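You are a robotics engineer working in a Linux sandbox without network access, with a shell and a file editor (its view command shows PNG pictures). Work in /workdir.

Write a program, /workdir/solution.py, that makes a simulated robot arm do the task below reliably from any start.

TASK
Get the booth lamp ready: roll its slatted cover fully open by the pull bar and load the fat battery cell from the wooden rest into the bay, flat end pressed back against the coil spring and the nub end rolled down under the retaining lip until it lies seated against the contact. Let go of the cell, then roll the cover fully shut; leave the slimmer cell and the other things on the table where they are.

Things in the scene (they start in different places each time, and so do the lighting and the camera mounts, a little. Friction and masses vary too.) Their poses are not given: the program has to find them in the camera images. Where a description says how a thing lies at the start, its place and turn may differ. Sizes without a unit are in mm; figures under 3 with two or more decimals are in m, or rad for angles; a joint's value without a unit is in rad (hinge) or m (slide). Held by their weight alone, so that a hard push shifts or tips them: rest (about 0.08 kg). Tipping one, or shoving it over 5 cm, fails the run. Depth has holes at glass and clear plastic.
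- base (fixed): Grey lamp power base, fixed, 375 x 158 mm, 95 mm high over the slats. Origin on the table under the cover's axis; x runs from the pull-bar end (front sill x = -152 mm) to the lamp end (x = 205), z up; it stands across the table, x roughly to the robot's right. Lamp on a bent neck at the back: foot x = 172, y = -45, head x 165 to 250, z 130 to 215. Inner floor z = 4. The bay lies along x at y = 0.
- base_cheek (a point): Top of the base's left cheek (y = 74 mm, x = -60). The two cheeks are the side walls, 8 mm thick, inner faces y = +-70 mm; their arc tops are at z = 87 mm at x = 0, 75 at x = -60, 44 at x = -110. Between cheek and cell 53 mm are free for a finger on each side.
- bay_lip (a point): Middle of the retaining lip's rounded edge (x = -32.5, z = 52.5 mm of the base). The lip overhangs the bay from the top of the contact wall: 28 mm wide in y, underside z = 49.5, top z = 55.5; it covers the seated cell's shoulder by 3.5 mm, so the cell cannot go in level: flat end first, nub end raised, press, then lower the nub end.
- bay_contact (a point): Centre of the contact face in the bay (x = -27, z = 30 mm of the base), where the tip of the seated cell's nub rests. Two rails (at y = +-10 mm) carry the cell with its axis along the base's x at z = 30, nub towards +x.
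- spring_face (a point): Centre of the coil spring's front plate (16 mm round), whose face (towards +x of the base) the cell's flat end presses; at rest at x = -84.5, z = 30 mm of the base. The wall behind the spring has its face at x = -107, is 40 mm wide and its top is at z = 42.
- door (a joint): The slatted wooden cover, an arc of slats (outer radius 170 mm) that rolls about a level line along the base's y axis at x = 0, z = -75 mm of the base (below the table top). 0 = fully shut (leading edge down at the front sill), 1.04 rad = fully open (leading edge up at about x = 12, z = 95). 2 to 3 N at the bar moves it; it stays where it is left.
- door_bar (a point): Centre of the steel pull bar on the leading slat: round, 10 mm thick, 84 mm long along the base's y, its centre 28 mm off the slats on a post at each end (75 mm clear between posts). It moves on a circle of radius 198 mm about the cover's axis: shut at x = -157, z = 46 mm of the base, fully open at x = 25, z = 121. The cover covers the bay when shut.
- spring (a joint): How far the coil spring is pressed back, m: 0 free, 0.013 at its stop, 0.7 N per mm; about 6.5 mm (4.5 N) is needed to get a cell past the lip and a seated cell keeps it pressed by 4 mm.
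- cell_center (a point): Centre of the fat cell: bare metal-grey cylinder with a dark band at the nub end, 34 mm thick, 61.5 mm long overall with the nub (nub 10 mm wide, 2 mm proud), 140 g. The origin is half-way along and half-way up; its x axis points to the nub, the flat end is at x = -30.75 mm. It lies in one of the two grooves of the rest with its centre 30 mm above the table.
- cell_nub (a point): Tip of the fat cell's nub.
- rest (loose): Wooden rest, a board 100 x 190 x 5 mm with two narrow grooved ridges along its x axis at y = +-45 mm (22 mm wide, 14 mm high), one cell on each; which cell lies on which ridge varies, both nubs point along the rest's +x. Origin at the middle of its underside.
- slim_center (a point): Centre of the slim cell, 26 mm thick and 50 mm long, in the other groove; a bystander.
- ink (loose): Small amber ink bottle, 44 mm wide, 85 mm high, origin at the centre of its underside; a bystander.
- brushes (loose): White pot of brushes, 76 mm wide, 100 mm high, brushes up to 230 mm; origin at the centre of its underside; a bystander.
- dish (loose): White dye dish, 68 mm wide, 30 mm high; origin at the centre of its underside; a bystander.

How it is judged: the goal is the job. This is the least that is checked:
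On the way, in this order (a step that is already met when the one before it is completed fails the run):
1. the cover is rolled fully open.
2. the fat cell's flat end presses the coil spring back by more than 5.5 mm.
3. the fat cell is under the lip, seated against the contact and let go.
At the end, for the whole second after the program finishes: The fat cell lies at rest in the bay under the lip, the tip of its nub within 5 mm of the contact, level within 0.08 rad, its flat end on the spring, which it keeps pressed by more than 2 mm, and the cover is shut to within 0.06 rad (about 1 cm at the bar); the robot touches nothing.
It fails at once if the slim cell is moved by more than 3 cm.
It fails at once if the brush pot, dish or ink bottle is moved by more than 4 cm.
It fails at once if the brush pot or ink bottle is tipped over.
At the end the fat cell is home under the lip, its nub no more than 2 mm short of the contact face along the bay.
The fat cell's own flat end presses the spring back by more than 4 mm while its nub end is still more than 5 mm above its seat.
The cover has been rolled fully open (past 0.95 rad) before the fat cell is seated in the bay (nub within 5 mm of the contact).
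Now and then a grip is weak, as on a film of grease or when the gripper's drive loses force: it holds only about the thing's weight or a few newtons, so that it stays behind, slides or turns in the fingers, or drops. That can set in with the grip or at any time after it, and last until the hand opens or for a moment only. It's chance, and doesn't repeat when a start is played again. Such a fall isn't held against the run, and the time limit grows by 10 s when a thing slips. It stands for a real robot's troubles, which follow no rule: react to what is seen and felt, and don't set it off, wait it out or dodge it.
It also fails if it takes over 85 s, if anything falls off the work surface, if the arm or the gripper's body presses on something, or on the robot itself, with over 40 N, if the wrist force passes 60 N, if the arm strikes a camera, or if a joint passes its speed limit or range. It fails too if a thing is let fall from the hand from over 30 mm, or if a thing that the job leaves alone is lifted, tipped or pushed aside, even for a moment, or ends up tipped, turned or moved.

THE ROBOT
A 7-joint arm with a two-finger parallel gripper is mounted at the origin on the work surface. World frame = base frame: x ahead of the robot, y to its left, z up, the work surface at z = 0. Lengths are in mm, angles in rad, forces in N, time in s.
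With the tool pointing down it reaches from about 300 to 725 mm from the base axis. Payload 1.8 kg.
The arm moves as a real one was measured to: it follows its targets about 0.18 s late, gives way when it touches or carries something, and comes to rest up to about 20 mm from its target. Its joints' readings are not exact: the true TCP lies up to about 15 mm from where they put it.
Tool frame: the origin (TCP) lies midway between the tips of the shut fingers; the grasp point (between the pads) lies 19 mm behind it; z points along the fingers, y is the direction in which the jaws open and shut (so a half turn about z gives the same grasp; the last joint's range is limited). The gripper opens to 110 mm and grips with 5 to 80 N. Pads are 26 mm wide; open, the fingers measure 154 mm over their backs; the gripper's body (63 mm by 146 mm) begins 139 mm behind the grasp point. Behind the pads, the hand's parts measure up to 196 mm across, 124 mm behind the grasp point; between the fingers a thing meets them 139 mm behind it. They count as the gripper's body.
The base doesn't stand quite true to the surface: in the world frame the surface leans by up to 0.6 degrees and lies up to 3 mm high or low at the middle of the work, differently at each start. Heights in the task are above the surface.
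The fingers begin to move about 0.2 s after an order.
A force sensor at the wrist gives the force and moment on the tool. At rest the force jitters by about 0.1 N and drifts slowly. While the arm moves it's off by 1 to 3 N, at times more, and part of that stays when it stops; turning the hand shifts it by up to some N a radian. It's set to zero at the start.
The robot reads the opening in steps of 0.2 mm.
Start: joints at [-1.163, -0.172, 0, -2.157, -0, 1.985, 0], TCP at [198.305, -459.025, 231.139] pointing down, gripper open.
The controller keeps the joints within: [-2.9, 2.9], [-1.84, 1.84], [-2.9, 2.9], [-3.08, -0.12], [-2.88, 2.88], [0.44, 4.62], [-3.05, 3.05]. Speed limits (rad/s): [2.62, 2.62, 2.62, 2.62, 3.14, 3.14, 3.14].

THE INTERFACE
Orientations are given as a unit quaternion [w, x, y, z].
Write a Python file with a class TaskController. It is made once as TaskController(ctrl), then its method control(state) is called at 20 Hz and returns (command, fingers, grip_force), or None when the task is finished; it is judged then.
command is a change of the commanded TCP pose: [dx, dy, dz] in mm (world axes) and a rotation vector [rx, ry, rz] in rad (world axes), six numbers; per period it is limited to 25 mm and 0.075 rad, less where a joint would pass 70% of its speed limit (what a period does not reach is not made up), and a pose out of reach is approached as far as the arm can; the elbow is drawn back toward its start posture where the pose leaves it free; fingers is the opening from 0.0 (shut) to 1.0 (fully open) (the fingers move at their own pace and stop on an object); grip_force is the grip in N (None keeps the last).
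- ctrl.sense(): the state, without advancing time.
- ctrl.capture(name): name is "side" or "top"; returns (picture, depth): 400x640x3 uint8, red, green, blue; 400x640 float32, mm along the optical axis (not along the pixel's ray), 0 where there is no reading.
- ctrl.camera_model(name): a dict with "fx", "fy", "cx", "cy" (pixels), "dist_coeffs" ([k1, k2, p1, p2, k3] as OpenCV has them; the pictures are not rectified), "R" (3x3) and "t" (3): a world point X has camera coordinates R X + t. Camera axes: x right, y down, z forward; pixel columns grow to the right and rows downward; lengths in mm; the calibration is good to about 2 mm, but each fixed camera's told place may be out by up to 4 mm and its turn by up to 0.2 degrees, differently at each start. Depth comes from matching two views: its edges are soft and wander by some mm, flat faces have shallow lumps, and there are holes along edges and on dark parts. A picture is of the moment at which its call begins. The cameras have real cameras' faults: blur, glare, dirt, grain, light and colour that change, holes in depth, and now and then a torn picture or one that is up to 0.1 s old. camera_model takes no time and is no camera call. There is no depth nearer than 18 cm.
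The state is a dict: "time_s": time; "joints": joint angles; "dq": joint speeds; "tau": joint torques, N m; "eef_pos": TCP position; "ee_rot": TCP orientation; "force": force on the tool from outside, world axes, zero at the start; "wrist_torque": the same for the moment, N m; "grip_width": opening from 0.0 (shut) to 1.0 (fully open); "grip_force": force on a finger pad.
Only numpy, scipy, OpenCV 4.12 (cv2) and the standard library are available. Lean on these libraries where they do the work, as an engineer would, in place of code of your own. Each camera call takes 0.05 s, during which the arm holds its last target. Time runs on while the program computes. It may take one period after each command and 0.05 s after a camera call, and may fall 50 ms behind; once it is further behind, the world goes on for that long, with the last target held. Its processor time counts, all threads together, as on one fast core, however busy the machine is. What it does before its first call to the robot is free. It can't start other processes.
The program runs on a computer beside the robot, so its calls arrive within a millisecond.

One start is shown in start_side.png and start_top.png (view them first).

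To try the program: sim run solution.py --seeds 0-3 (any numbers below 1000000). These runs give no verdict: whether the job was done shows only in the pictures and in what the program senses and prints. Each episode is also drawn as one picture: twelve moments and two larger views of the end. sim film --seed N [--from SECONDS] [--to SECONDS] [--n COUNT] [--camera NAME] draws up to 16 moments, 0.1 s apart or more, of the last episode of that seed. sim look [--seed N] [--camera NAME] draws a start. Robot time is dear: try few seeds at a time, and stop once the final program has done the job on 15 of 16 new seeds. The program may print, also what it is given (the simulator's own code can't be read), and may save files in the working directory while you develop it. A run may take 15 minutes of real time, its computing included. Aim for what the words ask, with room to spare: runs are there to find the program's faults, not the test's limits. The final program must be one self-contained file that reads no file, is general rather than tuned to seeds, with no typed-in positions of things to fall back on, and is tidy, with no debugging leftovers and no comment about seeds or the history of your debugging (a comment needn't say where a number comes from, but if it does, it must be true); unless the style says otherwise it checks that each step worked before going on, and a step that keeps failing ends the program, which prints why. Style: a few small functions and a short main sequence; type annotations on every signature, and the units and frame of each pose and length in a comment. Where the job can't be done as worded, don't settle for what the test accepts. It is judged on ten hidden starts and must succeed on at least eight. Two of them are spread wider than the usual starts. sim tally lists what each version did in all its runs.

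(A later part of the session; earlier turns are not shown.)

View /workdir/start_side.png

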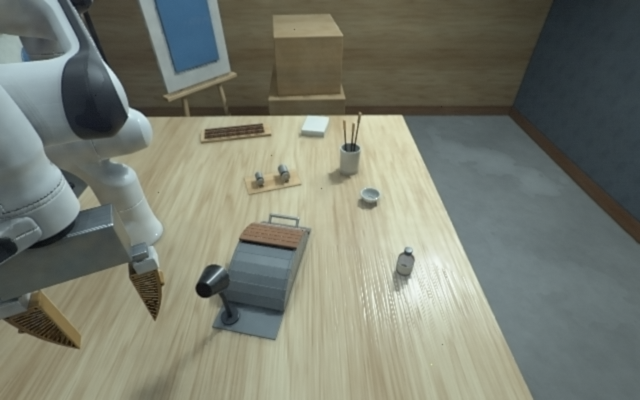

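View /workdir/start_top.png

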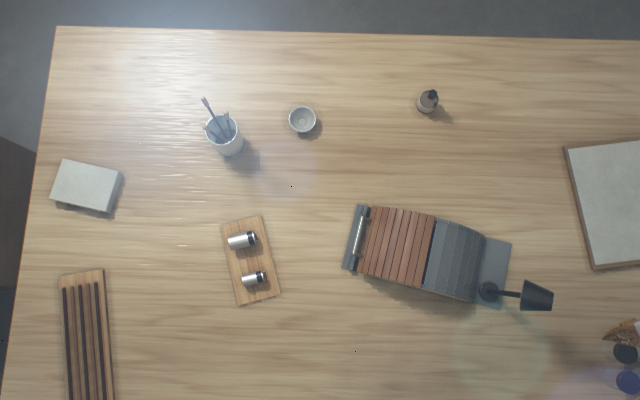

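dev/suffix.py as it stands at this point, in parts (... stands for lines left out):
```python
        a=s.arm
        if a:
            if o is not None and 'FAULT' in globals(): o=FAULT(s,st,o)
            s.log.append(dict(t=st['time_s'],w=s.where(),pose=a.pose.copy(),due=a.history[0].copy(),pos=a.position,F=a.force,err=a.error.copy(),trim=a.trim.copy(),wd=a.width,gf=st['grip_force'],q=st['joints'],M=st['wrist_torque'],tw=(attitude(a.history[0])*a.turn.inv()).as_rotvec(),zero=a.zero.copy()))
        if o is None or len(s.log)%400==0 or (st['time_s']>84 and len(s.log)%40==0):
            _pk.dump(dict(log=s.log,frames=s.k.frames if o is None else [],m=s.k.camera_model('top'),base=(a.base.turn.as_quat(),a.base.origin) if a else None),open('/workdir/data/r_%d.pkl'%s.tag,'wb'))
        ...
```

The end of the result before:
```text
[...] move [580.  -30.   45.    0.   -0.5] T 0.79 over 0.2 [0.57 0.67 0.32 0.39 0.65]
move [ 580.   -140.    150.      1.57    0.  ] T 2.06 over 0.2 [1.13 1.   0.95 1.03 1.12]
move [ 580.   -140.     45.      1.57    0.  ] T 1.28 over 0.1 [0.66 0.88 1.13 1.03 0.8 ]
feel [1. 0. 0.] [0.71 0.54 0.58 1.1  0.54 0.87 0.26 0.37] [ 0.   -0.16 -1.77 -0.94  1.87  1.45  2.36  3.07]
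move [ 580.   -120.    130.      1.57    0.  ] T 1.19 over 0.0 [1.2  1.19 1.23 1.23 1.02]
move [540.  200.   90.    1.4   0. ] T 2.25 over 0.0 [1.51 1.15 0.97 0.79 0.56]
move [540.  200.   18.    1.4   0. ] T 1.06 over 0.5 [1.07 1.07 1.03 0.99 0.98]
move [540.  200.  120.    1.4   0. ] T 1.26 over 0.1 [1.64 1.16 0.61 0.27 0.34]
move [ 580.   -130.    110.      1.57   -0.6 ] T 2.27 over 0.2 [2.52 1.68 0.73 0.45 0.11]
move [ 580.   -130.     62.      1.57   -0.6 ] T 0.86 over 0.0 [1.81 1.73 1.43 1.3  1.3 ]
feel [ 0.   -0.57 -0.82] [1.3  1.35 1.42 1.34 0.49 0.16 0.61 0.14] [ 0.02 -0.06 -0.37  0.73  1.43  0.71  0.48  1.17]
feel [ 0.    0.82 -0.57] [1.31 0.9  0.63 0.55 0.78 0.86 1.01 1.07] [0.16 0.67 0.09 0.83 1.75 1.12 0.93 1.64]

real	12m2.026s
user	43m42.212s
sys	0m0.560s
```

```bash
cd /workdir; python3 - <<'E'
s=open('solution.py').read()
a=s.index('class Arm:'); b=s.index('class TaskController')
s=s[:a]+'''class Arm:
    def __init__(self, state: dict, base: Frame) -> None:
        self.state, self.base = state, base
        self.error = np.zeros(3)
        self.zero = np.zeros(3)
        self.trim = np.zeros(6)
        self.drag = np.zeros(3)
        self.opening, self.grip = FULL_OPENING, 20.0
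        heading = self.turn.apply(X)
        self.pose = np.r_[self.position, np.pi / 2 - np.arctan2(heading[0], heading[1]), 0]
        self.sent = self.position, self.turn
        self.stay()

    @property
    def position(self) -> Array:
        return self.base.local(self.state["eef_pos"]) - self.error

    @property
    def turn(self) -> Rotation:
        return self.base.turn.inv() * Rotation.from_quat(self.state["ee_rot"], scalar_first=True)

    @property
    def force(self) -> Array:
        return self.base.turn.inv().apply(self.state["force"]) - self.zero

    @property
    def width(self) -> float:
        return self.state["grip_width"] * FULL_OPENING

    def tare(self) -> None:
        self.zero = self.zero + self.force

    def stay(self) -> None:
        self.previous = self.position
        self.pose = self.due = np.r_[self.position, self.pose[3:]]
        self.history = deque([self.pose] * 3, 3)

    def correct(self, error: Array) -> None:
        self.error = self.error + error
        self.stay()

    def step(self, pose: Array, push: Optional[Array] = None, give: float = 0.0) -> Command:
        advance = 0.35 * (self.history[0] - self.due)
        self.due = self.due + advance
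        miss, slip = self.due[:3] - self.position, advance[:3] - (self.position - self.previous)
        stride, stuck = (pose - self.pose)[:3], 1 / (1 + ((self.position - self.previous) / 0.15) ** 2)
        want = miss + give * self.force
        if push is not None:
            along = push / np.linalg.norm(push)
            miss, slip, stride, want = (v - along * (v @ along) for v in (miss, slip, stride, want))
            want = want + along * np.clip((self.force + push) @ along / STIFFNESS, -12, 12)
            pose = shifted(pose, along * ((self.position - pose[:3]) @ along))
            self.trim[:3] -= along * ((pose - self.pose)[:3] @ along)
        calm = 1 / (1 + (max(np.linalg.norm(stride), np.linalg.norm(advance[:3])) / 4) ** 2)
        twist = (attitude(self.due) * self.turn.inv()).as_rotvec()
        creep = stuck * np.clip(want - np.clip(want, -0.5, 0.5), -1.5, 1.5)
        self.trim += DT * calm * np.r_[3.5 * want + 6 * creep, 0.4 * np.clip(twist, -0.03, 0.03)]
        self.trim[:3] = np.clip(self.trim[:3], -60, 60)
        self.drag += (stride - np.linalg.norm(stride) * self.drag) / max(4.5, np.linalg.norm(stride))
        outward = (pose[:3] - self.base.local(np.zeros(3))) * (X + Y)
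        friction = 4.8 * outward * (self.drag @ outward) / (outward @ outward) + 2.7 * Z * self.drag
        target = (pose[:3] + self.error + self.trim[:3] + friction + 0.8 * miss + 1.5 * slip,
                  Rotation.from_rotvec(self.trim[3:]) * attitude(pose))
        change = np.array([target[0] - self.sent[0], (target[1] * self.sent[1].inv()).as_rotvec()])
        change /= np.maximum(1, np.linalg.norm(change, axis=1) / [24, 0.07])[:, None]
        self.sent = self.sent[0] + change[0], Rotation.from_rotvec(change[1]) * self.sent[1]
        self.pose, self.previous = pose, self.position
        self.history.append(pose)
        return self.base.turn.apply(change).ravel(), self.opening / FULL_OPENING, self.grip

    def wait(self, seconds: float, until: Callable[[], bool] = lambda: False, **mode: Any) -> Steps:
        for _ in range(round(seconds / DT)):
            if until():
                return True
            yield self.step(self.pose, **mode)
        return False

    def settle(self, within: float) -> Steps:
        yield from self.wait(0.25)
        yield from self.wait(1.0, lambda: np.linalg.norm(self.pose[:3] - self.position) < within)

    def move(self, *poses: Array, speed: float = 350.0, pace: float = 500.0, **mode: Any) -> Steps:
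        degree = min(len(poses), 2)
        knots = np.r_[[0] * degree, np.linspace(0, 1, len(poses) + 2 - degree), [1] * degree]
        path = interpolate.BSpline(knots, np.array([self.pose, *poses]), degree)(np.linspace(0, 1, 100))
        legs = np.diff(path, axis=0)
        distances, turns = np.linalg.norm(legs[:, :3], axis=1), np.linalg.norm(legs[:, 3:], axis=1)
        times = np.r_[0, np.cumsum(np.hypot(distances / speed, turns / 1.3) + 1e-9)]
        count = int(max(1.5 * times[-1], np.sqrt(6 * distances.sum() / pace)) / DT) + 1
        share = np.arange(1, count + 1) / count
        for pose in interpolate.make_interp_spline(times / times[-1], path, 1)(share ** 2 * (3 - 2 * share)):
            yield self.step(pose, **mode)

    def feel(self, direction: Array, reach: float, force: float = 2.0, speed: float = 25.0, **mode: Any) -> Steps:
        start = self.position
        for _ in range(round((reach + 20) / speed / DT)):
            if -self.force @ direction > force:
                self.stay()
                return self.position
            if (self.position - start) @ direction > reach:
                break
            yield self.step(shifted(self.pose, direction * speed * DT), **mode)
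        raise Failure("felt nothing")

    def relax(self) -> Steps:
        yield from self.wait(1.0, lambda: np.linalg.norm(self.force) < 3, give=2.0)

    def fingers(self, opening: float, grip: float = 20.0, **mode: Any) -> Steps:
        self.opening, self.grip = opening, grip
        yield from self.wait(0.5, **mode)


def look(ctrl: Any, arm: Arm) -> Steps:
    azimuth = np.arctan2(*arm.base.origin[1::-1]) - 0.3
    aside = arm.base.local(np.array([410 * np.cos(azimuth), 410 * np.sin(azimuth), 250]))
    yield from arm.move(np.r_[arm.pose[:2], 230, arm.pose[3], 0], np.r_[aside, 0.7 * np.pi, 0], pace=1000)
    yield from arm.wait(0.1)
    view = photograph(ctrl)
    return View(view.grey, arm.base.local(view.points), arm.base.local(view.eye))


def touch_cover(arm: Arm) -> Steps:
    arm.opening = 0.0
    crown = np.array([-15, 0, AXIS_Z + SLAT_RADIUS + 22, np.pi / 2, 0])
    yield from arm.move(np.r_[arm.pose[:2], 280, arm.pose[3:]], np.r_[crown[:2], 280, crown[3:]], crown, speed=420)
    yield from arm.settle(4)
    arm.tare()
    top = yield from arm.feel(-Z, 45)
    yield from arm.move(np.r_[top + 15 * Z, crown[3:]], np.r_[top + [-80, 0, -8], crown[3:]])
    yield from arm.settle(4)
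    arm.tare()
    slope = yield from arm.feel(-Z, 45)
    tips = np.array([top, slope + TIP_HALF * X])
    x, z = optimize.fsolve(lambda e: polar(tips - [e[0], 0, e[1]])[0] - SLAT_RADIUS, [0, 0])
    arm.correct(np.array([x, 0, z]))


def at_bar(angle: float, depth: float = 13.0) -> Array:
    bar = AXIS_Z * Z + Rotation.from_euler("y", BAR_SHUT + angle).apply(BAR_RADIUS * Z)
    return holding(bar, np.pi / 2, -0.55 * (1 - angle / COVER_OPEN), depth)


def roll_cover(arm: Arm, start: float, end: float) -> Steps:
    above = at_bar(start, -22)
    height = max(above[2] + 35, arm.pose[2])
    yield from arm.move(np.r_[arm.pose[:2], height, arm.pose[3:]], np.r_[above[:2], height, above[3:]], above)
    arm.opening = 36
    yield from arm.settle(4)
    yield from arm.move(at_bar(start))
    yield from arm.settle(3)
    arm.tare()
    yield from arm.fingers(0, 25, give=1.5)
    if not 4 < arm.width < 15:
        raise Failure("missed the pull bar")
    arm.stay()
    sign = np.sign(end - start)
    yield from arm.move(*map(at_bar, np.linspace(start, end - 0.02 * sign, 9)[1:]), speed=120, give=1.5)
    tangent = sign * Rotation.from_euler("y", BAR_SHUT + end).apply(X)
    yield from arm.feel(tangent, 30, 8, give=1.0)
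    yield from arm.relax()
    yield from arm.fingers(32)
    yield from arm.move(at_bar(end, -20), pace=1000)


def touch_lip(arm: Arm) -> Steps:
    arm.opening = 66
    astride = np.r_[LIP - [6, 0, 10], np.pi, 0]
    yield from arm.move(np.r_[astride[:2], 230, astride[3:]], shifted(astride, 80 * Z), astride)
    yield from arm.settle(4)
    arm.tare()
    touch = yield from arm.feel(Y, 42)
    arm.correct(Y * (touch[1] - arm.width / 2 + LIP_HALF_WIDTH))
    yield from arm.move(shifted(arm.pose, -8 * Y), shifted(arm.pose, -8 * Y + 25 * Z), pace=1000)


def pick_cell(arm: Arm, cell: Cell) -> Steps:
    grasp = holding(cell.centre, cell.yaw + np.pi, 0)
    arm.opening = 62
    yield from arm.move(np.r_[arm.pose[:2], 140, arm.pose[3:]], shifted(grasp, 120 * Z), shifted(grasp, 45 * Z))
    yield from arm.settle(4)
    yield from arm.move(grasp)
    yield from arm.settle(1.2)
    arm.tare()
    yield from arm.fingers(0, 50)
    if abs(arm.width - 2 * CELL_RADIUS) > 6:
        raise Failure("missed the cell")


def insert_cell(arm: Arm) -> Steps:
    axis, _, up = Rotation.from_euler("y", -TILT).apply(np.eye(3))
    on_lip = axis * (PLATE_TOP @ axis + CELL_HALF + 13) + up * (LIP @ up + LIP_RADIUS + CELL_RADIUS)
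    ready = holding(on_lip + 10 * up, np.pi, -TILT)
    yield from arm.move(shifted(arm.pose, 40 * Z), shifted(arm.pose, 110 * Z), shifted(ready, 70 * Z), ready)
    yield from arm.settle(2)
    arm.tare()
    touch = yield from arm.feel(-up, 22, 1.5, 20)
    arm.correct(up * ((touch - holding(on_lip, np.pi, -TILT)[:3]) @ up))
    yield from arm.move(holding(on_lip + 4 * up, np.pi, -TILT))
    yield from arm.wait(0.5, lambda: np.linalg.norm(arm.force) < 0.8)
    yield from arm.feel(-axis, 28, 2.0)
    if not (yield from arm.wait(3, lambda: arm.force[0] > PRESS - 2, push=-PRESS * X, give=0.5)):
        raise Failure("the spring does not push back")
    face = arm.position + GRASP_DEPTH * up - CELL_HALF * axis
    poses = []
    for share in np.linspace(0, 1, 6)[1:]:
        tilt = TILT * (1 - share)
        flat_end = np.array([face[0], 0, face[2] + share * (SEAT[2] - 2 - face[2])])
        poses.append(holding(flat_end + Rotation.from_euler("y", -tilt).apply(CELL_HALF * X), np.pi, -tilt))
    yield from arm.move(*poses, speed=22, push=-PRESS * X, give=0.4)
    yield from arm.wait(0.4, push=-PRESS * X, give=0.4)
    pressed = arm.position
    yield from arm.wait(3, lambda: arm.force[0] < -3, push=6 * X, give=0.7)
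    print("travel", arm.position - pressed, arm.position, arm.force)
    arm.stay()
    yield from arm.relax()
    yield from arm.fingers(52)
    yield from arm.move(shifted(arm.pose, 45 * Z), pace=1000)


'''+s[b:]
s=s.replace("STIFFNESS = 0.75","STIFFNESS = 0.5")
open('solution.py','w').write(s)
E
sed -i 's/due=a.history\[0\].copy()/due=a.due.copy()/; s/attitude(a.history\[0\])/attitude(a.due)/' dev/suffix.py
sed -i "s/'settle','fingers'/'settle','fingers','relax'/g" dev/show.py
dev/run.sh 1;  python3 dev/show.py 172896 0 99 0;  python3 dev/show.py 172896 26 46 3 | grep -v "^.*look"
```

```text
seed 1: ran (48.83 s, 0.18 s of it while the program computed)
  peaks (forces smoothed over 0.04 s; joint_speed as a share of its limit): {'wrist_N': 20.93, 'joint_speed': 0.45}
  printed:
    cover 1.0360660190511712
    travel [9.7 0.7 0.3] [-49.2   0.1  18.3] [-3.4  0.1  3.5]
    cover -0.004267085608894661
    tag 172896 error [10.8  0.6  6.6]
seed 1 drawn, picture: /workdir/pics/film_15_1.png
1 run
 3.06 touch_cover:283/move         p  -16.4   -3.7  131.0 ln  0.0 e -3.0 -2.2 -4.8 F -0.1 -0.1 -1.8 tr -0.4 -0.5  1.6 tw 0.2-0.7 1.1 w  0.5 g   0
 3.31 touch_cover:284/wait         p  -16.7   -1.0  118.2 ln  0.0 e -1.9 -0.8 -1.3 F -0.8  0.5 -0.4 tr  1.9  0.4  2.8 tw 0.4-0.8 0.7 w  0.5 g   0
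 4.31 touch_cover:286/feel         p  -15.1    0.2   98.1 ln  0.0 e -0.1  0.2 -0.0 F  0.4  0.6  0.2 tr  2.5  2.1  0.6 tw 0.0-0.6-0.5 w  0.5 g   0
 5.36 touch_cover:287/move         p  -82.8    0.6   92.8 ln  0.0 e  0.1  0.1  0.5 F  0.4  0.3  0.5 tr  1.4  0.2  2.6 tw 0.7-0.2-1.1 w  0.5 g   0
 5.61 touch_cover:288/wait         p  -93.4   -0.8   88.4 ln  0.0 e  0.1 -1.3 -1.0 F -0.2 -0.1 -0.1 tr  1.5  0.5  2.7 tw 0.7-0.1-1.1 w  0.5 g   0
 6.86 touch_cover:290/feel         p  -95.1    0.3   63.6 ln  0.0 e -0.0 -0.2 -0.2 F -0.3  0.7  0.2 tr  1.2  2.7  0.8 tw 0.1-0.3-0.4 w  0.5 g   0
 8.06 roll_cover:304/move          p -159.9   -1.5   90.9 ln-30.3 e -1.3 -1.5  3.1 F -3.0  0.3  1.1 tr  0.8  2.6  1.2 tw-1.1 0.8-0.8 w  0.5 g   0
 8.66 roll_cover:306/wait          p -166.0    2.9   71.7 ln-30.3 e -3.0  2.9  0.6 F -0.9 -0.1 -0.0 tr  1.6  2.2  6.3 tw-0.1-0.4-0.1 w 35.8 g   0
 9.31 roll_cover:307/move          p -148.0   -0.1   53.2 ln-30.3 e  2.9 -0.1  2.8 F  0.3  0.8 -0.1 tr  1.3  1.7  3.4 tw 0.3 0.4 0.1 w 36.1 g   0
 9.61 roll_cover:308/wait          p -144.6   -3.0   40.5 ln-30.3 e  1.2 -3.0 -1.1 F -0.0  0.3  0.5 tr -0.8  4.6  5.1 tw 1.1 0.2 0.4 w 36.1 g   0
10.11 roll_cover:310/wait          p -145.9   -1.0   40.8 ln-30.3 e -0.6 -1.0 -0.0 F -0.3 -2.8 -0.2 tr -1.5  5.4  4.8 tw 0.8 0.2 0.2 w  7.0 g  25
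12.56 roll_cover:315/move          p   11.4   -2.1  107.7 ln -0.6 e -3.6 -2.1 -1.4 F -1.4 -0.9 -0.5 tr -2.3  2.7  2.8 tw-1.0 0.4 0.3 w  7.0 g  25
13.41 roll_cover:317/feel          p   26.4   -2.4  106.7 ln -0.6 e -9.7 -2.4 -0.3 F -7.6 -2.3  0.3 tr  2.5  5.0  5.5 tw-0.1-0.3 0.1 w  7.0 g  25
13.76 roll_cover:318/wait          p   25.5   -2.6  106.7 ln -0.6 e -1.0 -0.1 -0.0 F  1.7 -2.7 -0.0 tr -3.1 -4.6  8.8 tw 0.2-0.5-0.4 w  7.0 g  25
14.26 roll_cover:319/wait          p   26.6   -2.1  109.0 ln -0.6 e  0.2  0.4  2.3 F  0.2  0.1  0.1 tr -1.2 -4.5  7.5 tw 0.0-0.2-0.4 w 31.9 g   0
14.76 roll_cover:320/move          p   25.5   -2.7  123.5 ln  0.0 e -0.1 -1.6 -2.3 F -0.4  0.7 -1.1 tr -1.4 -4.0  7.0 tw-0.3 0.3-0.5 w 32.1 g   0
15.86 look:274/move                p   82.0  -79.6  248.7 ln  0.0 e -1.2  1.5  3.5 F -0.5 -0.5  0.0 tr -1.2 -3.7  5.7 tw-0.8-0.3 1.1 w 32.1 g   0
15.96 look:275/wait                p   90.3  -88.7  251.7 ln  0.0 e  0.9  1.0  3.8 F  0.6 -0.4  0.8 tr -1.2 -3.9  5.2 tw-0.8-0.3 1.2 w 32.1 g   0
18.16 touch_lip:326/move           p  -35.1   -1.6   63.6 ln  0.0 e  0.3 -1.6 -0.4 F -0.3  0.3 -0.4 tr -0.6 -0.8  3.4 tw 0.5 0.8 0.7 w 66.0 g   0
18.51 touch_lip:327/wait           p  -35.2   -4.1   41.3 ln  0.0 e  0.3 -4.1 -2.4 F -0.4 -0.6 -0.2 tr -0.7  2.8  6.6 tw 0.9 0.7 0.7 w 66.0 g   0
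19.41 touch_lip:329/feel           p  -34.8   18.3   43.8 ln  0.0 e  0.7  1.9  1.3 F  0.2  0.6  0.0 tr -0.8  5.9  1.5 tw-0.0 0.6 0.5 w 66.0 g   0
19.86 touch_lip:331/move           p  -33.3   17.2   48.9 ln  0.0 e  1.5  4.3 -5.8 F  0.0  0.4 -1.3 tr -1.2  4.2  3.2 tw 0.0 0.6 0.5 w 66.0 g   0
22.06 pick_cell:337/move           p -353.4  -33.9   77.5 ln  0.0 e -0.6 -1.3 -0.1 F  0.4  0.9 -0.6 tr -1.6  1.5  3.2 tw 0.1-0.6-1.0 w 62.0 g   0
22.31 pick_cell:338/wait           p -357.9  -35.4   63.0 ln  0.0 e -1.7 -2.3 -2.0 F -0.5  0.4 -0.8 tr -0.7  2.7  4.2 tw 0.7-0.7-0.9 w 62.0 g   0
23.06 pick_cell:339/move           p -355.2  -34.2   28.2 ln  0.0 e  1.5 -1.1 -1.4 F -0.4  0.6 -0.8 tr -0.9  3.5  2.5 tw 0.2-0.4-0.7 w 62.0 g   0
23.51 pick_cell:340/wait           p -355.7  -33.8   18.3 ln  0.0 e  1.0 -0.7 -0.0 F -0.2  0.5 -0.0 tr -2.1  6.3  3.7 tw 0.3-0.4-0.6 w 62.0 g   0
24.01 pick_cell:342/wait           p -356.5  -32.7   18.6 ln  0.0 e  0.2  0.4  0.6 F  0.0  0.2  0.0 tr -2.9  6.8  2.9 tw 0.1-0.3-0.5 w 30.9 g  50
26.31 insert_cell:351/move         p  -53.7   -1.7   73.9 ln-35.0 e -1.3 -1.2 -3.1 F  0.5  0.5 -3.2 tr -2.3  4.8  3.9 tw 0.6-0.1 0.1 w 30.9 g  50
26.81 insert_cell:352/wait         p  -49.6   -1.1   61.4 ln-35.0 e -1.8 -1.1 -0.6 F  0.1 -0.0 -1.3 tr  1.9  8.8  7.9 tw 0.9-0.4 0.0 w 30.9 g  50
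27.41 insert_cell:354/feel         p  -43.1    2.8   58.0 ln-35.0 e  0.5  2.8  2.2 F -0.0  0.2  0.3 tr  2.9  7.2  4.0 tw 0.3-0.1-0.1 w 30.9 g  50
27.66 insert_cell:356/move         p  -41.4    3.4   54.1 ln-35.0 e  0.2  1.0 -0.4 F -2.5 -1.7  3.7 tr  2.9  6.6  4.1 tw 0.2-0.1-0.1 w 30.9 g  50
27.81 insert_cell:357/wait         p  -41.5    3.5   54.4 ln-35.0 e  1.8  2.7 -1.6 F -0.7 -0.5  1.2 tr  1.6  4.5  5.2 tw 0.2-0.1-0.1 w 30.9 g  50
28.46 insert_cell:358/feel         p  -51.9    0.6   52.0 ln-35.0 e  0.7  0.6  1.0 F  1.0  0.0  0.8 tr -1.8 -1.8  8.5 tw-0.0-0.0-0.6 w 30.9 g  50
30.01 insert_cell:359/wait         p  -71.3   -1.0   59.2 ln-35.0 e -1.4 -1.6  7.2 F 10.9 -2.0  9.1 tr-41.5  8.4 -5.7 tw 0.2 2.9 0.2 w 30.9 g  50
32.61 insert_cell:367/move         p  -58.8   -0.7   18.0 ln  0.0 e -0.1 -0.7  0.9 F 12.8 -1.4  6.3 tr-29.0  1.4  1.4 tw-1.0 0.1 0.4 w 30.6 g  50
33.01 insert_cell:368/wait         p  -58.9   -0.7   18.0 ln  0.0 e -0.0 -0.7  2.0 F 13.1 -1.2  4.9 tr-31.2  1.7  2.3 tw-1.1 0.4 0.4 w 30.6 g  50
34.16 insert_cell:370/wait         p  -49.2    0.1   18.3 ln  0.0 e  0.9  0.1  2.3 F -2.6 -0.0  3.7 tr  9.7  2.9  4.5 tw-1.2-0.8-0.1 w 30.9 g  50
34.31 insert_cell:373/wait         p  -49.1   -0.0   18.4 ln  0.0 e  0.1 -0.1  0.1 F -4.1  0.3  2.6 tr  4.4  3.1  9.2 tw-1.1-1.0-0.2 w 30.9 g  50
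34.81 insert_cell:374/wait         p  -46.7    0.7   20.7 ln  0.0 e  2.5  0.7  2.4 F  0.5  0.3  1.7 tr  2.5  3.9  6.2 tw-0.8-1.1 0.1 w 51.8 g   0
35.36 insert_cell:375/move         p  -49.6    3.1   43.1 ln  0.0 e -0.4  3.0 -2.2 F -0.3  0.6  0.6 tr  2.0  2.9  6.1 tw 0.2-1.7-0.2 w 52.0 g   0
37.11 look:274/move                p   86.0  -87.4  246.9 ln  0.0 e  2.3  2.4 -1.1 F  0.5  0.1  1.1 tr  1.7 -0.4  5.2 tw-1.0-1.6-1.3 w 52.0 g   0
37.21 look:275/wait                p   91.4  -92.4  246.8 ln  0.0 e  1.8  1.4 -2.4 F  1.1  0.1  1.3 tr  1.4 -0.7  6.0 tw-0.9-1.7-1.3 w 52.0 g   0
38.96 roll_cover:304/move          p   27.8   -5.5  159.8 ln  0.0 e  2.0 -4.2 -3.7 F -0.1 -0.0 -0.2 tr  0.1 -0.7  5.2 tw 0.8-0.4-1.4 w 52.0 g   0
39.21 roll_cover:306/wait          p   26.9   -1.7  146.8 ln  0.0 e  1.9 -1.5  0.8 F  0.3  0.6  1.5 tr -1.8  0.7  5.3 tw 0.7-0.5-1.4 w 52.0 g   0
39.86 roll_cover:307/move          p   24.2   -1.4  118.7 ln  0.0 e -0.7 -1.4 -0.9 F  0.6 -0.4  1.4 tr -2.3  2.8  2.7 tw 0.2-0.5-1.1 w 36.1 g   0
40.11 roll_cover:308/wait          p   23.7   -0.8  109.0 ln  0.0 e -1.2 -0.8 -1.0 F  0.5  0.2  1.3 tr -0.8  3.9  3.8 tw 0.4-0.8-1.0 w 36.1 g   0
40.61 roll_cover:310/wait          p   24.9    0.3  109.3 ln  0.0 e  0.0  0.3  0.9 F -0.5 -0.4  0.3 tr  1.7  3.2  2.2 tw 0.2-0.8-0.8 w  5.2 g  25
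43.16 roll_cover:315/move          p -144.9    2.3   45.2 ln-30.9 e -1.2  2.3  3.0 F -0.8  1.7  2.9 tr  2.2  1.9  2.7 tw-1.1-0.7-0.9 w  5.2 g  25
44.01 roll_cover:317/feel          p -154.0    2.4   34.2 ln-30.9 e  3.0  2.4  8.4 F  1.1  1.0  8.8 tr  0.3 -1.2  2.1 tw-0.7-0.1-0.5 w  5.2 g  25
44.16 roll_cover:318/wait          p -154.0    2.4   34.4 ln-30.9 e  0.0  0.0  0.2 F  2.5  2.3  5.7 tr  3.7  1.8 11.9 tw-0.8 0.5-0.5 w  5.2 g  25
44.66 roll_cover:319/wait          p -150.9    3.8   35.8 ln-30.9 e  3.1  1.4  1.6 F  0.5 -0.0 -0.7 tr  0.7  0.6  9.3 tw-0.8 0.0 1.0 w 31.9 g   0
45.11 roll_cover:320/move          p -158.7    1.1   46.2 ln-31.5 e  1.8 -0.1 -2.1 F  0.5 -0.3 -1.3 tr -0.6 -0.1  8.7 tw-0.2 0.2 1.1 w 32.1 g   0
47.11 look:274/move                p   77.2  -92.3  250.8 ln  0.0 e -0.6 -1.3  2.3 F  0.5  0.0 -0.4 tr -0.8 -2.4  6.2 tw-0.9-0.3 1.4 w 32.1 g   0
47.21 look:275/wait                p   86.1  -96.2  251.5 ln  0.0 e -0.8 -1.8  2.1 F  0.4 -1.1  0.2 tr -0.7 -2.2  5.7 tw-0.9-0.2 1.4 w 32.1 g   0
47.26                              p   89.3  -97.9  251.1 ln  0.0 e  2.5 -3.5  1.7 F  0.5 -0.5  0.3 tr -0.7 -2.2  5.7 tw-0.8-0.1 1.0 w 32.1 g   0
26.01 insert_cell:351/move         p  -81.7   -3.3  112.5 ln-34.5 e  1.4  0.5  2.9 F  0.3 -0.0 -0.3 tr -2.3  4.9  3.8 tw-0.3 0.3 0.5 w 30.9 g  50
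26.16 insert_cell:351/move         p  -61.6    0.1   95.2 ln-34.9 e  1.0  1.7  1.5 F  1.5  0.6 -1.6 tr -2.4  4.8  3.6 tw 0.2 0.1 0.1 w 30.9 g  50
26.31 insert_cell:351/move         p  -53.7   -1.7   73.9 ln-35.0 e -1.3 -1.2 -3.1 F  0.5  0.5 -3.2 tr -2.3  4.8  3.9 tw 0.6-0.1 0.1 w 30.9 g  50
26.46 insert_cell:352/wait         p  -51.9   -3.1   61.9 ln-35.0 e -2.9 -3.0 -4.6 F -0.4  0.0 -2.7 tr -1.5  5.6  5.1 tw 1.1-0.3 0.0 w 30.9 g  50
26.61 insert_cell:352/wait         p  -50.5   -2.7   60.7 ln-35.0 e -2.5 -2.7 -2.3 F -0.1 -0.2 -1.7 tr -0.1  7.6  7.0 tw 1.1-0.4 0.1 w 30.9 g  50
26.76 insert_cell:352/wait         p  -49.8   -1.3   61.3 ln-35.0 e -1.9 -1.3 -0.8 F -0.0 -0.0 -1.2 tr  1.4  8.6  7.8 tw 0.9-0.4 0.0 w 30.9 g  50
26.81 insert_cell:352/wait         p  -49.6   -1.1   61.4 ln-35.0 e -1.8 -1.1 -0.6 F  0.1 -0.0 -1.3 tr  1.9  8.8  7.9 tw 0.9-0.4 0.0 w 30.9 g  50
26.91 insert_cell:354/feel         p  -49.2   -0.8   61.5 ln-35.0 e -1.4 -0.8 -0.3 F  0.1 -0.1  0.2 tr  2.6  9.3  8.0 tw 0.9-0.4-0.0 w 30.9 g  50
27.06 insert_cell:354/feel         p  -47.8   -0.2   61.7 ln-35.0 e -0.6 -0.2  0.7 F -0.4 -0.0  0.1 tr  3.1  9.5  7.9 tw 0.8-0.4-0.1 w 30.9 g  50
27.21 insert_cell:354/feel         p  -45.7    1.3   61.9 ln-35.0 e  0.1  1.3  2.9 F  0.2  0.1  0.2 tr  3.2  9.1  6.0 tw 0.6-0.3-0.1 w 30.9 g  50
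27.36 insert_cell:354/feel         p  -43.6    2.7   59.5 ln-35.0 e  0.5  2.7  2.9 F  0.2 -0.1  0.3 tr  2.9  7.9  4.4 tw 0.4-0.2-0.1 w 30.9 g  50
27.41 insert_cell:354/feel         p  -43.1    2.8   58.0 ln-35.0 e  0.5  2.8  2.2 F -0.0  0.2  0.3 tr  2.9  7.2  4.0 tw 0.3-0.1-0.1 w 30.9 g  50
27.51 insert_cell:356/move         p  -41.2    2.9   54.0 ln-35.0 e -0.0  0.2 -0.1 F -3.7 -1.0  6.8 tr  2.9  7.1  4.0 tw 0.3-0.1-0.1 w 30.9 g  50
27.66 insert_cell:356/move         p  -41.4    3.4   54.1 ln-35.0 e  0.2  1.0 -0.4 F -2.5 -1.7  3.7 tr  2.9  6.6  4.1 tw 0.2-0.1-0.1 w 30.9 g  50
27.81 insert_cell:357/wait         p  -41.5    3.5   54.4 ln-35.0 e  1.8  2.7 -1.6 F -0.7 -0.5  1.2 tr  1.6  4.5  5.2 tw 0.2-0.1-0.1 w 30.9 g  50
27.96 insert_cell:358/feel         p  -41.9    3.6   54.6 ln-35.0 e  2.1  3.4 -2.0 F  0.2  0.1  0.3 tr -0.1  1.9  7.1 tw 0.1-0.1-0.1 w 30.9 g  50
28.11 insert_cell:358/feel         p  -44.2    2.9   54.4 ln-35.0 e  1.7  2.9 -1.1 F  0.2  0.4  0.3 tr -1.1 -0.1  8.4 tw 0.2-0.1-0.4 w 30.9 g  50
28.26 insert_cell:358/feel         p  -48.0    1.6   53.2 ln-35.0 e  0.6  1.6 -0.6 F  0.3 -0.3 -0.0 tr -1.6 -1.2  8.8 tw 0.1-0.1-0.5 w 30.9 g  50
28.41 insert_cell:358/feel         p  -51.2    0.7   52.1 ln-35.0 e  0.4  0.7  0.5 F  0.7  0.1  0.3 tr -1.7 -1.7  8.8 tw 0.0-0.0-0.6 w 30.9 g  50
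28.46 insert_cell:358/feel         p  -51.9    0.6   52.0 ln-35.0 e  0.7  0.6  1.0 F  1.0  0.0  0.8 tr -1.8 -1.8  8.5 tw-0.0-0.0-0.6 w 30.9 g  50
28.56 insert_cell:359/wait         p  -52.8    0.6   51.8 ln-35.0 e -0.4 -0.1 -0.1 F  1.9  0.1  1.7 tr -6.2 -1.8  9.0 tw-0.2-0.0-0.5 w 30.9 g  50
28.71 insert_cell:359/wait         p  -53.2    0.5   51.9 ln-35.0 e -0.7 -0.1 -0.1 F  1.9  0.2  1.2 tr-12.9 -1.7  9.7 tw-0.2-0.0-0.5 w 30.9 g  50
28.86 insert_cell:359/wait         p  -54.8    0.4   52.1 ln-35.0 e -1.7 -0.2  0.1 F  3.0  0.7  1.7 tr-17.9 -1.5 10.1 tw-0.2 0.1-0.6 w 30.9 g  50
29.01 insert_cell:359/wait         p  -57.9   -1.0   53.3 ln-35.0 e -4.1 -1.6  1.3 F  3.9  0.7  2.1 tr-21.0 -0.7 10.2 tw-0.1 0.4-0.6 w 30.9 g  50
29.16 insert_cell:359/wait         p  -61.0   -1.7   55.2 ln-35.0 e -4.7 -2.3  3.3 F  4.9  0.0  1.9 tr-24.1  0.9  9.3 tw-0.1 0.8-0.5 w 30.9 g  50
29.31 insert_cell:359/wait         p  -63.7   -1.7   56.9 ln-35.0 e -4.5 -2.3  5.0 F  6.2 -0.6  2.8 tr-27.4  3.2  7.5 tw-0.1 1.1-0.4 w 30.9 g  50
29.46 insert_cell:359/wait         p  -66.2   -1.5   58.3 ln-35.0 e -4.2 -2.1  6.4 F  6.9 -0.4  3.4 tr-30.8  5.2  5.2 tw-0.2 1.4-0.3 w 30.9 g  50
29.61 insert_cell:359/wait         p  -68.4   -1.3   58.8 ln-35.0 e -3.8 -1.9  6.9 F  8.1 -0.9  4.8 tr-34.0  6.8  2.1 tw-0.2 1.7-0.2 w 30.9 g  50
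29.76 insert_cell:359/wait         p  -69.9   -1.1   58.9 ln-35.0 e -2.9 -1.7  7.0 F  8.8 -2.1  6.3 tr-37.1  7.8 -1.1 tw-0.1 2.1-0.1 w 30.9 g  50
29.91 insert_cell:359/wait         p  -71.0   -1.0   59.1 ln-35.0 e -2.2 -1.6  7.1 F 10.3 -2.1  8.0 tr-39.7  8.1 -3.9 tw 0.1 2.6 0.1 w 30.9 g  50
30.01 insert_cell:359/wait         p  -71.3   -1.0   59.2 ln-35.0 e -1.4 -1.6  7.2 F 10.9 -2.0  9.1 tr-41.5  8.4 -5.7 tw 0.2 2.9 0.2 w 30.9 g  50
30.06 insert_cell:367/move         p  -71.4   -1.0   59.2 ln-34.8 e -1.1 -1.6  7.3 F 11.4 -2.2  9.6 tr-42.3  8.7 -6.7 tw 0.2 3.0 0.3 w 30.9 g  50
30.21 insert_cell:367/move         p  -71.7   -1.0   59.3 ln-33.3 e -0.7 -1.6  7.4 F 12.2 -2.5 10.7 tr-43.9  9.0 -9.7 tw 0.3 3.3 0.4 w 30.9 g  50
30.36 insert_cell:367/move         p  -71.5   -1.2   59.1 ln-30.6 e -0.1 -1.7  7.4 F 11.8 -1.7 11.6 tr-46.0  9.5-12.3 tw 0.3 4.1 0.5 w 30.9 g  50
30.51 insert_cell:367/move         p  -70.8   -1.3   57.7 ln-27.7 e  0.8 -1.7  6.6 F 13.8 -3.0 16.3 tr-47.1  9.9-12.9 tw 0.2 5.3 1.4 w 30.9 g  50
30.66 insert_cell:367/move         p  -68.8   -0.7   55.3 ln-25.2 e  2.4 -0.9  5.3 F 14.7 -3.7 15.3 tr-47.5  9.9-12.6 tw 0.6 5.9 2.0 w 30.9 g  50
30.81 insert_cell:367/move         p  -65.9    1.1   51.5 ln-23.0 e  3.9  1.0  3.3 F 16.6 -3.8 14.5 tr-47.6  8.9-11.7 tw 1.1 5.6 2.1 w 30.6 g  50
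30.96 insert_cell:367/move         p  -63.6    2.1   47.9 ln-20.8 e  3.9  2.1  1.9 F 16.2 -1.9 12.4 tr-46.9  7.1-10.2 tw 1.1 5.0 1.9 w 30.6 g  50
31.11 insert_cell:367/move         p  -62.6    1.9   45.6 ln-18.3 e  2.4  1.9  2.3 F 16.3 -1.4 11.2 tr-44.7  4.7 -8.8 tw 0.9 4.5 1.7 w 30.6 g  50
31.26 insert_cell:367/move         p  -61.4    1.7   42.5 ln-15.8 e  2.0  1.7  2.2 F 16.0 -1.3 12.4 tr-42.8  2.6 -7.5 tw 0.7 3.9 1.5 w 30.6 g  50
31.41 insert_cell:367/move         p  -60.3    1.3   39.0 ln-13.2 e  1.9  1.3  1.7 F 16.5 -1.1 11.3 tr-40.5  0.9 -6.1 tw 0.5 3.1 1.3 w 30.9 g  50
31.56 insert_cell:367/move         p  -59.3    0.8   34.9 ln-10.7 e  1.7  0.8  0.7 F 16.1 -0.3  9.4 tr-38.2  0.0 -4.7 tw 0.4 2.4 1.2 w 30.9 g  50
31.71 insert_cell:367/move         p  -58.6    0.0   30.3 ln -8.3 e  1.4  0.0 -0.7 F 15.8 -0.9  6.2 tr-35.4 -0.3 -3.2 tw 0.3 1.7 1.1 w 30.9 g  50
31.86 insert_cell:367/move         p  -58.3   -0.5   26.8 ln -6.0 e  0.7 -0.5 -1.1 F 15.1 -1.1  5.5 tr-32.4 -0.2 -1.5 tw 0.1 1.0 1.0 w 30.9 g  50
32.01 insert_cell:367/move         p  -58.4   -0.7   24.8 ln -4.0 e  0.2 -0.7 -0.3 F 14.1 -1.1  4.1 tr-30.0 -0.1 -0.3 tw-0.0 0.5 0.9 w 30.9 g  50
32.16 insert_cell:367/move         p  -58.5   -0.8   23.2 ln -2.4 e -0.1 -0.8  0.7 F 13.4 -0.5  2.6 tr-28.7  0.3  0.2 tw-0.4 0.2 0.7 w 30.9 g  50
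32.31 insert_cell:367/move         p  -58.7   -0.9   21.6 ln -1.1 e -0.2 -0.9  1.4 F 12.9 -0.9  3.3 tr-28.6  0.6  0.2 tw-0.7 0.0 0.6 w 30.6 g  50
32.46 insert_cell:367/move         p  -58.8   -1.0   19.2 ln -0.3 e -0.2 -1.0  0.8 F 12.7 -0.6  2.2 tr-29.0  1.1  0.1 tw-0.8-0.0 0.5 w 30.6 g  50
32.61 insert_cell:367/move         p  -58.8   -0.7   18.0 ln  0.0 e -0.1 -0.7  0.9 F 12.8 -1.4  6.3 tr-29.0  1.4  1.4 tw-1.0 0.1 0.4 w 30.6 g  50
32.76 insert_cell:368/wait         p  -58.8   -0.7   18.0 ln  0.0 e -0.1 -0.7  1.7 F 12.1 -1.3  5.6 tr-30.4  1.5  2.1 tw-1.1 0.2 0.4 w 30.6 g  50
32.91 insert_cell:368/wait         p  -58.9   -0.7   18.0 ln  0.0 e -0.1 -0.7  1.9 F 13.0 -1.2  5.3 tr-31.2  1.6  2.3 tw-1.1 0.3 0.4 w 30.6 g  50
33.01 insert_cell:368/wait         p  -58.9   -0.7   18.0 ln  0.0 e -0.0 -0.7  2.0 F 13.1 -1.2  4.9 tr-31.2  1.7  2.3 tw-1.1 0.4 0.4 w 30.6 g  50
33.06 insert_cell:370/wait         p  -58.9   -0.7   18.0 ln  0.0 e -0.0 -0.7  2.0 F 13.3 -1.1  4.8 tr-28.6  1.6  2.8 tw-1.1 0.4 0.4 w 30.6 g  50
33.21 insert_cell:370/wait         p  -58.8   -0.7   18.0 ln  0.0 e  0.1 -0.7  2.0 F 11.4 -0.7  4.4 tr-21.2  1.7  4.0 tw-1.1 0.4 0.4 w 30.6 g  50
33.36 insert_cell:370/wait         p  -58.6   -0.7   18.1 ln  0.0 e  0.3 -0.7  2.1 F  8.1 -0.8  4.6 tr-14.0  1.8  5.3 tw-1.2 0.2 0.3 w 30.6 g  50
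33.51 insert_cell:370/wait         p  -56.6   -0.7   18.3 ln  0.0 e  2.1 -0.7  2.3 F  7.3  0.5  1.7 tr -9.5  2.6  4.7 tw-1.3 0.0 0.2 w 30.9 g  50
33.66 insert_cell:370/wait         p  -53.3   -0.6   18.3 ln  0.0 e  4.4 -0.6  2.3 F  4.6 -0.2  3.6 tr -6.6  3.2  4.2 tw-1.3-0.2 0.2 w 30.6 g  50
33.81 insert_cell:370/wait         p  -51.2   -0.2   18.3 ln  0.0 e  3.8 -0.2  2.3 F  3.3 -0.3  3.4 tr -2.5  3.2  4.3 tw-1.4-0.3 0.0 w 30.6 g  50
33.96 insert_cell:370/wait         p  -49.5    0.2   18.2 ln  0.0 e  3.1  0.2  2.2 F  1.3 -0.3  3.4 tr  2.1  3.0  4.4 tw-1.4-0.5-0.0 w 30.6 g  50
34.11 insert_cell:370/wait         p  -49.3    0.1   18.2 ln  0.0 e  1.2  0.1  2.2 F -1.8 -0.1  3.3 tr  8.2  2.9  4.5 tw-1.3-0.7-0.1 w 30.9 g  50
34.16 insert_cell:370/wait         p  -49.2    0.1   18.3 ln  0.0 e  0.9  0.1  2.3 F -2.6 -0.0  3.7 tr  9.7  2.9  4.5 tw-1.2-0.8-0.1 w 30.9 g  50
34.26 insert_cell:373/wait         p  -49.1    0.0   18.3 ln  0.0 e  0.1 -0.0  0.0 F -4.1  0.1  3.9 tr  6.3  3.0  8.0 tw-1.1-1.0-0.2 w 30.9 g  50
34.31 insert_cell:373/wait         p  -49.1   -0.0   18.4 ln  0.0 e  0.1 -0.1  0.1 F -4.1  0.3  2.6 tr  4.4  3.1  9.2 tw-1.1-1.0-0.2 w 30.9 g  50
34.41 insert_cell:374/wait         p  -49.1   -0.4   19.0 ln  0.0 e  0.1 -0.4  0.7 F -2.4  0.8 -1.1 tr  4.4  3.3  9.1 tw-0.8-1.1-0.2 w 31.6 g  20
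34.56 insert_cell:374/wait         p  -49.1   -0.7   19.3 ln  0.0 e  0.1 -0.8  1.0 F -0.1 -0.2  0.5 tr  4.3  3.8  8.3 tw-0.7-1.1-0.2 w 30.9 g  21
34.71 insert_cell:374/wait         p  -47.3   -0.0   20.1 ln  0.0 e  1.8 -0.1  1.8 F  0.8 -0.5  1.4 tr  3.7  4.1  7.3 tw-0.7-1.1 0.0 w 50.5 g   0
34.81 insert_cell:374/wait         p  -46.7    0.7   20.7 ln  0.0 e  2.5  0.7  2.4 F  0.5  0.3  1.7 tr  2.5  3.9  6.2 tw-0.8-1.1 0.1 w 51.8 g   0
34.86 insert_cell:375/move         p  -47.1    0.8   20.6 ln  0.0 e  2.1  0.7  2.3 F  0.8  0.1  1.4 tr  2.1  3.7  5.5 tw-0.8-1.1 0.0 w 52.0 g   0
35.01 insert_cell:375/move         p  -49.1    0.8   20.1 ln  0.0 e  0.0  0.8  1.4 F  0.5 -0.4  1.5 tr  1.9  3.4  4.8 tw-0.7-1.1-0.3 w 52.0 g   0
35.16 insert_cell:375/move         p  -49.5    0.5   22.3 ln  0.0 e -0.3  0.4 -3.3 F  0.9 -0.6  0.6 tr  1.9  3.4  5.0 tw-0.3-1.3-0.3 w 52.0 g   0
35.31 insert_cell:375/move         p  -49.3    2.1   35.9 ln  0.0 e -0.2  2.1 -4.1 F  0.8  0.7  0.5 tr  1.9  3.1  5.9 tw 0.2-1.6-0.2 w 52.0 g   0
35.36 insert_cell:375/move         p  -49.6    3.1   43.1 ln  0.0 e -0.4  3.0 -2.2 F -0.3  0.6  0.6 tr  2.0  2.9  6.1 tw 0.2-1.7-0.2 w 52.0 g   0
37.26 roll_cover:304/move          p   92.8  -93.7  247.1 ln  0.0 e  1.3  1.3 -2.5 F  0.3 -0.6  1.7 tr  1.2 -0.9  6.5 tw-0.9-1.7-1.3 w 52.0 g   0
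37.61 roll_cover:304/move          p   94.4  -93.7  250.3 ln  0.0 e  0.5  2.9  0.3 F  0.1  0.3  1.6 tr  0.7 -2.7  6.3 tw-0.9-1.6-1.2 w 52.0 g   0
37.76 roll_cover:304/move          p   93.7  -93.2  250.4 ln  0.0 e  1.2  0.9  0.3 F  1.1  0.5  1.1 tr  0.5 -3.4  6.3 tw-0.9-1.5-1.3 w 52.0 g   0
37.91 roll_cover:304/move          p   88.6  -89.5  250.8 ln  0.0 e  1.5 -3.1  0.6 F  0.9 -0.1  2.0 tr  0.3 -3.2  6.2 tw-0.6-1.1-1.3 w 52.0 g   0
38.06 roll_cover:304/move          p   77.2  -79.5  251.9 ln  0.0 e -1.1 -5.3  1.7 F -0.6 -0.8  0.7 tr  0.3 -2.5  6.0 tw-0.2-0.4-1.3 w 52.0 g   0
38.21 roll_cover:304/move          p   65.0  -63.8  252.7 ln  0.0 e -2.1 -5.2  2.4 F  0.0  0.9  0.8 tr  0.5 -2.0  5.7 tw-0.0-0.2-1.4 w 52.0 g   0
38.36 roll_cover:304/move          p   54.0  -45.9  249.8 ln  0.0 e -0.4 -4.8  1.9 F  1.3  1.0  3.5 tr  0.6 -1.5  5.5 tw 0.1-0.1-1.3 w 52.0 g   0
38.51 roll_cover:304/move          p   42.2  -27.4  239.2 ln  0.0 e  0.1 -3.4  2.5 F  0.3  1.1  1.8 tr  0.6 -1.3  5.3 tw 0.1-0.0-1.3 w 52.0 g   0
38.66 roll_cover:304/move          p   34.2  -11.5  218.5 ln  0.0 e  1.3 -0.4  4.5 F -0.7  1.2  2.8 tr  0.5 -1.2  5.0 tw 0.2 0.1-1.3 w 52.0 g   0
38.81 roll_cover:304/move          p   30.6   -4.9  186.5 ln  0.0 e  2.8 -0.7 -0.4 F  1.0  2.2  2.0 tr  0.3 -1.2  4.9 tw 0.3-0.1-1.4 w 52.0 g   0
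38.96 roll_cover:304/move          p   27.8   -5.5  159.8 ln  0.0 e  2.0 -4.2 -3.7 F -0.1 -0.0 -0.2 tr  0.1 -0.7  5.2 tw 0.8-0.4-1.4 w 52.0 g   0
39.11 roll_cover:306/wait          p   26.9   -3.1  149.4 ln  0.0 e  1.8 -2.7 -0.3 F  0.2  0.7  1.1 tr -0.6  0.2  5.5 tw 0.8-0.5-1.4 w 52.0 g   0
39.21 roll_cover:306/wait          p   26.9   -1.7  146.8 ln  0.0 e  1.9 -1.5  0.8 F  0.3  0.6  1.5 tr -1.8  0.7  5.3 tw 0.7-0.5-1.4 w 52.0 g   0
39.26 roll_cover:307/move          p   26.7   -1.7  145.9 ln  0.0 e  1.7 -1.6  0.8 F  0.2  0.2  1.9 tr -2.2  1.2  5.2 tw 0.7-0.5-1.4 w 43.8 g   0
39.41 roll_cover:307/move          p   25.1   -1.9  144.3 ln  0.0 e  0.2 -1.9  0.6 F  0.3  0.1  1.4 tr -2.5  2.4  5.0 tw 0.7-0.5-1.3 w 36.3 g   0
39.56 roll_cover:307/move          p   24.3   -0.2  143.2 ln  0.0 e -0.5 -0.2  3.9 F  0.7  0.4  2.5 tr -2.4  2.6  4.1 tw 0.5-0.4-1.3 w 36.1 g   0
39.71 roll_cover:307/move          p   25.0    0.1  133.9 ln  0.0 e  0.1  0.1  3.7 F  0.3  0.2  2.1 tr -2.4  2.6  2.9 tw 0.1-0.4-1.2 w 36.1 g   0
39.86 roll_cover:307/move          p   24.2   -1.4  118.7 ln  0.0 e -0.7 -1.4 -0.9 F  0.6 -0.4  1.4 tr -2.3  2.8  2.7 tw 0.2-0.5-1.1 w 36.1 g   0
40.01 roll_cover:308/wait          p   23.3   -1.1  110.2 ln  0.0 e -1.6 -1.1 -1.7 F  0.6  0.4  0.6 tr -1.5  3.5  3.4 tw 0.4-0.7-1.1 w 36.1 g   0
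40.11 roll_cover:308/wait          p   23.7   -0.8  109.0 ln  0.0 e -1.2 -0.8 -1.0 F  0.5  0.2  1.3 tr -0.8  3.9  3.8 tw 0.4-0.8-1.0 w 36.1 g   0
40.16 roll_cover:310/wait          p   24.0   -0.7  109.0 ln  0.0 e -0.9 -0.7 -0.4 F  0.0  0.0  0.0 tr -0.6  4.1  3.8 tw 0.4-0.8-1.0 w 36.1 g   0
40.31 roll_cover:310/wait          p   24.6   -0.4  109.1 ln  0.0 e -0.3 -0.4  0.5 F  0.3 -0.1 -0.3 tr -0.2  4.2  3.3 tw 0.3-0.8-0.9 w 36.1 g   0
40.46 roll_cover:310/wait          p   24.4    0.3  109.3 ln  0.0 e -0.5  0.3  0.8 F  3.8 -0.5  0.0 tr  2.1  3.9  2.4 tw 0.2-0.8-0.8 w 11.4 g   1
40.61 roll_cover:310/wait          p   24.9    0.3  109.3 ln  0.0 e  0.0  0.3  0.9 F -0.5 -0.4  0.3 tr  1.7  3.2  2.2 tw 0.2-0.8-0.8 w  5.2 g  25
40.76 roll_cover:315/move          p   24.9    0.3  109.4 ln -0.3 e  0.0 -0.0  0.0 F -0.2 -0.3  0.0 tr  1.4  2.9  2.3 tw 0.2-0.8-0.8 w  5.2 g  25
40.91 roll_cover:315/move          p   24.7    0.3  109.4 ln -1.2 e  0.8  0.1 -0.0 F  1.5 -0.9  0.1 tr  2.2  1.8  2.3 tw 0.2-0.9-0.6 w  5.2 g  25
41.06 roll_cover:315/move          p   24.6    0.4  109.3 ln -2.5 e  4.3  0.2 -0.1 F  3.0 -1.1  1.2 tr  2.6  0.6  3.3 tw 0.3-1.0-0.4 w  5.2 g  25
41.21 roll_cover:315/move          p   20.8    0.5  109.8 ln -4.3 e  7.2  0.4  0.2 F  4.7 -1.2  1.0 tr  2.4 -0.6  4.1 tw 0.5-0.9-0.3 w  5.2 g  25
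41.36 roll_cover:315/move          p    8.3    0.6  110.7 ln -6.5 e  4.2  0.5  1.1 F  3.0 -0.1  1.5 tr  2.5 -1.0  4.3 tw 0.6-0.9-0.2 w  5.2 g  25
41.51 roll_cover:315/move          p   -4.4    0.8  110.7 ln -8.8 e  3.5  0.7  1.5 F  3.4 -0.0  1.0 tr  2.7 -1.6  4.7 tw 0.5-0.7-0.3 w  5.2 g  25
41.66 roll_cover:315/move          p  -16.9    1.0  110.0 ln-11.4 e  4.8  1.0  2.0 F  2.8  0.1 -0.7 tr  2.8 -1.8  4.6 tw 0.4-0.6-0.2 w  5.2 g  25
41.81 roll_cover:315/move          p  -33.9    1.1  107.7 ln-14.1 e  2.9  1.1  2.1 F  2.5 -0.2  1.3 tr  2.8 -2.2  4.5 tw 0.4-0.5-0.2 w  5.2 g  25
41.96 roll_cover:315/move          p  -50.6    1.3  103.9 ln-16.8 e  2.1  1.3  2.4 F  2.1  0.7  1.6 tr  3.0 -2.5  4.5 tw 0.4-0.3-0.3 w  5.2 g  25
42.11 roll_cover:315/move          p  -64.8    1.4   99.7 ln-19.5 e  3.9  1.4  3.7 F  3.9  2.6 -2.2 tr  3.3 -1.7  3.7 tw-0.0-0.1-0.3 w  5.2 g  25
42.26 roll_cover:315/move          p  -79.5    1.7   93.8 ln-22.1 e  4.6  1.7  4.8 F  3.0  3.3  0.1 tr  3.5 -0.8  2.6 tw-0.6 0.2-0.4 w  5.2 g  25
42.41 roll_cover:315/move          p  -96.1    2.0   85.1 ln-24.5 e  2.4  2.0  4.2 F  1.0  0.6  2.4 tr  3.4 -0.8  2.5 tw-1.0 0.2-0.5 w  5.2 g  25
42.56 roll_cover:315/move          p -110.2    2.0   76.1 ln-26.6 e  1.2  2.0  4.0 F -1.1  2.1  3.3 tr  3.2 -0.4  2.7 tw-1.5-0.1-0.8 w  5.2 g  25
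42.71 roll_cover:315/move          p -120.6    2.1   68.5 ln-28.4 e  2.0  2.1  5.3 F -0.2  2.3  4.1 tr  2.8  0.2  2.8 tw-1.8-0.2-1.0 w  5.2 g  25
42.86 roll_cover:315/move          p -130.2    2.2   60.2 ln-29.7 e  1.4  2.2  5.5 F -0.4  1.8  3.0 tr  2.3  0.9  2.7 tw-1.8-0.3-1.0 w  5.2 g  25
43.01 roll_cover:315/move          p -139.3    2.3   51.4 ln-30.6 e -0.5  2.3  3.9 F  0.1  2.4  2.3 tr  2.2  1.7  2.4 tw-1.5-0.5-1.0 w  5.2 g  25
43.16 roll_cover:315/move          p -144.9    2.3   45.2 ln-30.9 e -1.2  2.3  3.0 F -0.8  1.7  2.9 tr  2.2  1.9  2.7 tw-1.1-0.7-0.9 w  5.2 g  25
43.31 roll_cover:317/feel          p -147.6    2.3   42.0 ln-30.9 e -1.1  2.3  2.9 F -1.0  1.6  2.6 tr  2.3  1.6  2.5 tw-0.8-0.9-0.8 w  5.2 g  25
43.46 roll_cover:317/feel          p -149.2    2.3   40.1 ln-30.9 e -0.6  2.3  3.5 F -1.0  1.2  3.1 tr  2.2  0.8  2.4 tw-0.7-0.9-0.7 w  5.2 g  25
43.61 roll_cover:317/feel          p -151.1    2.3   37.7 ln-30.9 e -0.3  2.3  4.0 F -0.4  2.1  3.1 tr  2.1  0.4  2.0 tw-0.7-0.9-0.6 w  5.2 g  25
43.76 roll_cover:317/feel          p -153.6    2.2   34.6 ln-30.9 e -0.5  2.2  3.9 F -0.5  2.1  3.2 tr  2.1  0.4  1.6 tw-0.7-0.8-0.6 w  5.2 g  25
43.91 roll_cover:317/feel          p -153.9    2.3   34.3 ln-30.9 e  1.6  2.3  6.5 F  0.4  1.2  6.8 tr  1.5 -0.4  2.0 tw-0.7-0.4-0.6 w  5.2 g  25
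44.01 roll_cover:317/feel          p -154.0    2.4   34.2 ln-30.9 e  3.0  2.4  8.4 F  1.1  1.0  8.8 tr  0.3 -1.2  2.1 tw-0.7-0.1-0.5 w  5.2 g  25
44.06 roll_cover:318/wait          p -154.0    2.4   34.3 ln-30.9 e  0.0  0.0  0.0 F  1.9  1.2  9.2 tr  1.4 -0.3  5.8 tw-0.8 0.1-0.5 w  5.2 g  25
44.16 roll_cover:318/wait          p -154.0    2.4   34.4 ln-30.9 e  0.0  0.0  0.2 F  2.5  2.3  5.7 tr  3.7  1.8 11.9 tw-0.8 0.5-0.5 w  5.2 g  25
44.21 roll_cover:319/wait          p -153.6    2.6   34.8 ln-30.9 e  0.4  0.2  0.6 F -0.9  0.1 -0.7 tr  3.7  1.8 11.8 tw-0.8 0.5-0.4 w  5.2 g  25
44.36 roll_cover:319/wait          p -153.4    2.6   35.0 ln-30.9 e  0.7  0.2  0.8 F -1.5 -0.9 -0.8 tr  3.3  1.7 11.2 tw-0.8 0.1 0.5 w  5.7 g  20
44.51 roll_cover:319/wait          p -152.2    3.0   35.3 ln-30.9 e  1.8  0.6  1.1 F -0.0  0.0 -0.4 tr  2.6  1.5 10.5 tw-0.7-0.0 0.8 w 25.9 g   0
44.66 roll_cover:319/wait          p -150.9    3.8   35.8 ln-30.9 e  3.1  1.4  1.6 F  0.5 -0.0 -0.7 tr  0.7  0.6  9.3 tw-0.8 0.0 1.0 w 31.9 g   0
44.81 roll_cover:320/move          p -153.1    3.5   35.7 ln-31.1 e  1.0  1.1  1.5 F  0.4  0.6 -0.7 tr -0.1 -0.2  8.1 tw-0.8 0.1 0.7 w 32.1 g   0
44.96 roll_cover:320/move          p -155.2    1.7   36.7 ln-31.4 e  0.5 -0.4 -1.1 F  0.6 -0.2 -1.8 tr -0.2 -0.2  8.1 tw-0.6 0.1 0.8 w 32.1 g   0
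45.11 roll_cover:320/move          p -158.7    1.1   46.2 ln-31.5 e  1.8 -0.1 -2.1 F  0.5 -0.3 -1.3 tr -0.6 -0.1  8.7 tw-0.2 0.2 1.1 w 32.1 g   0
```

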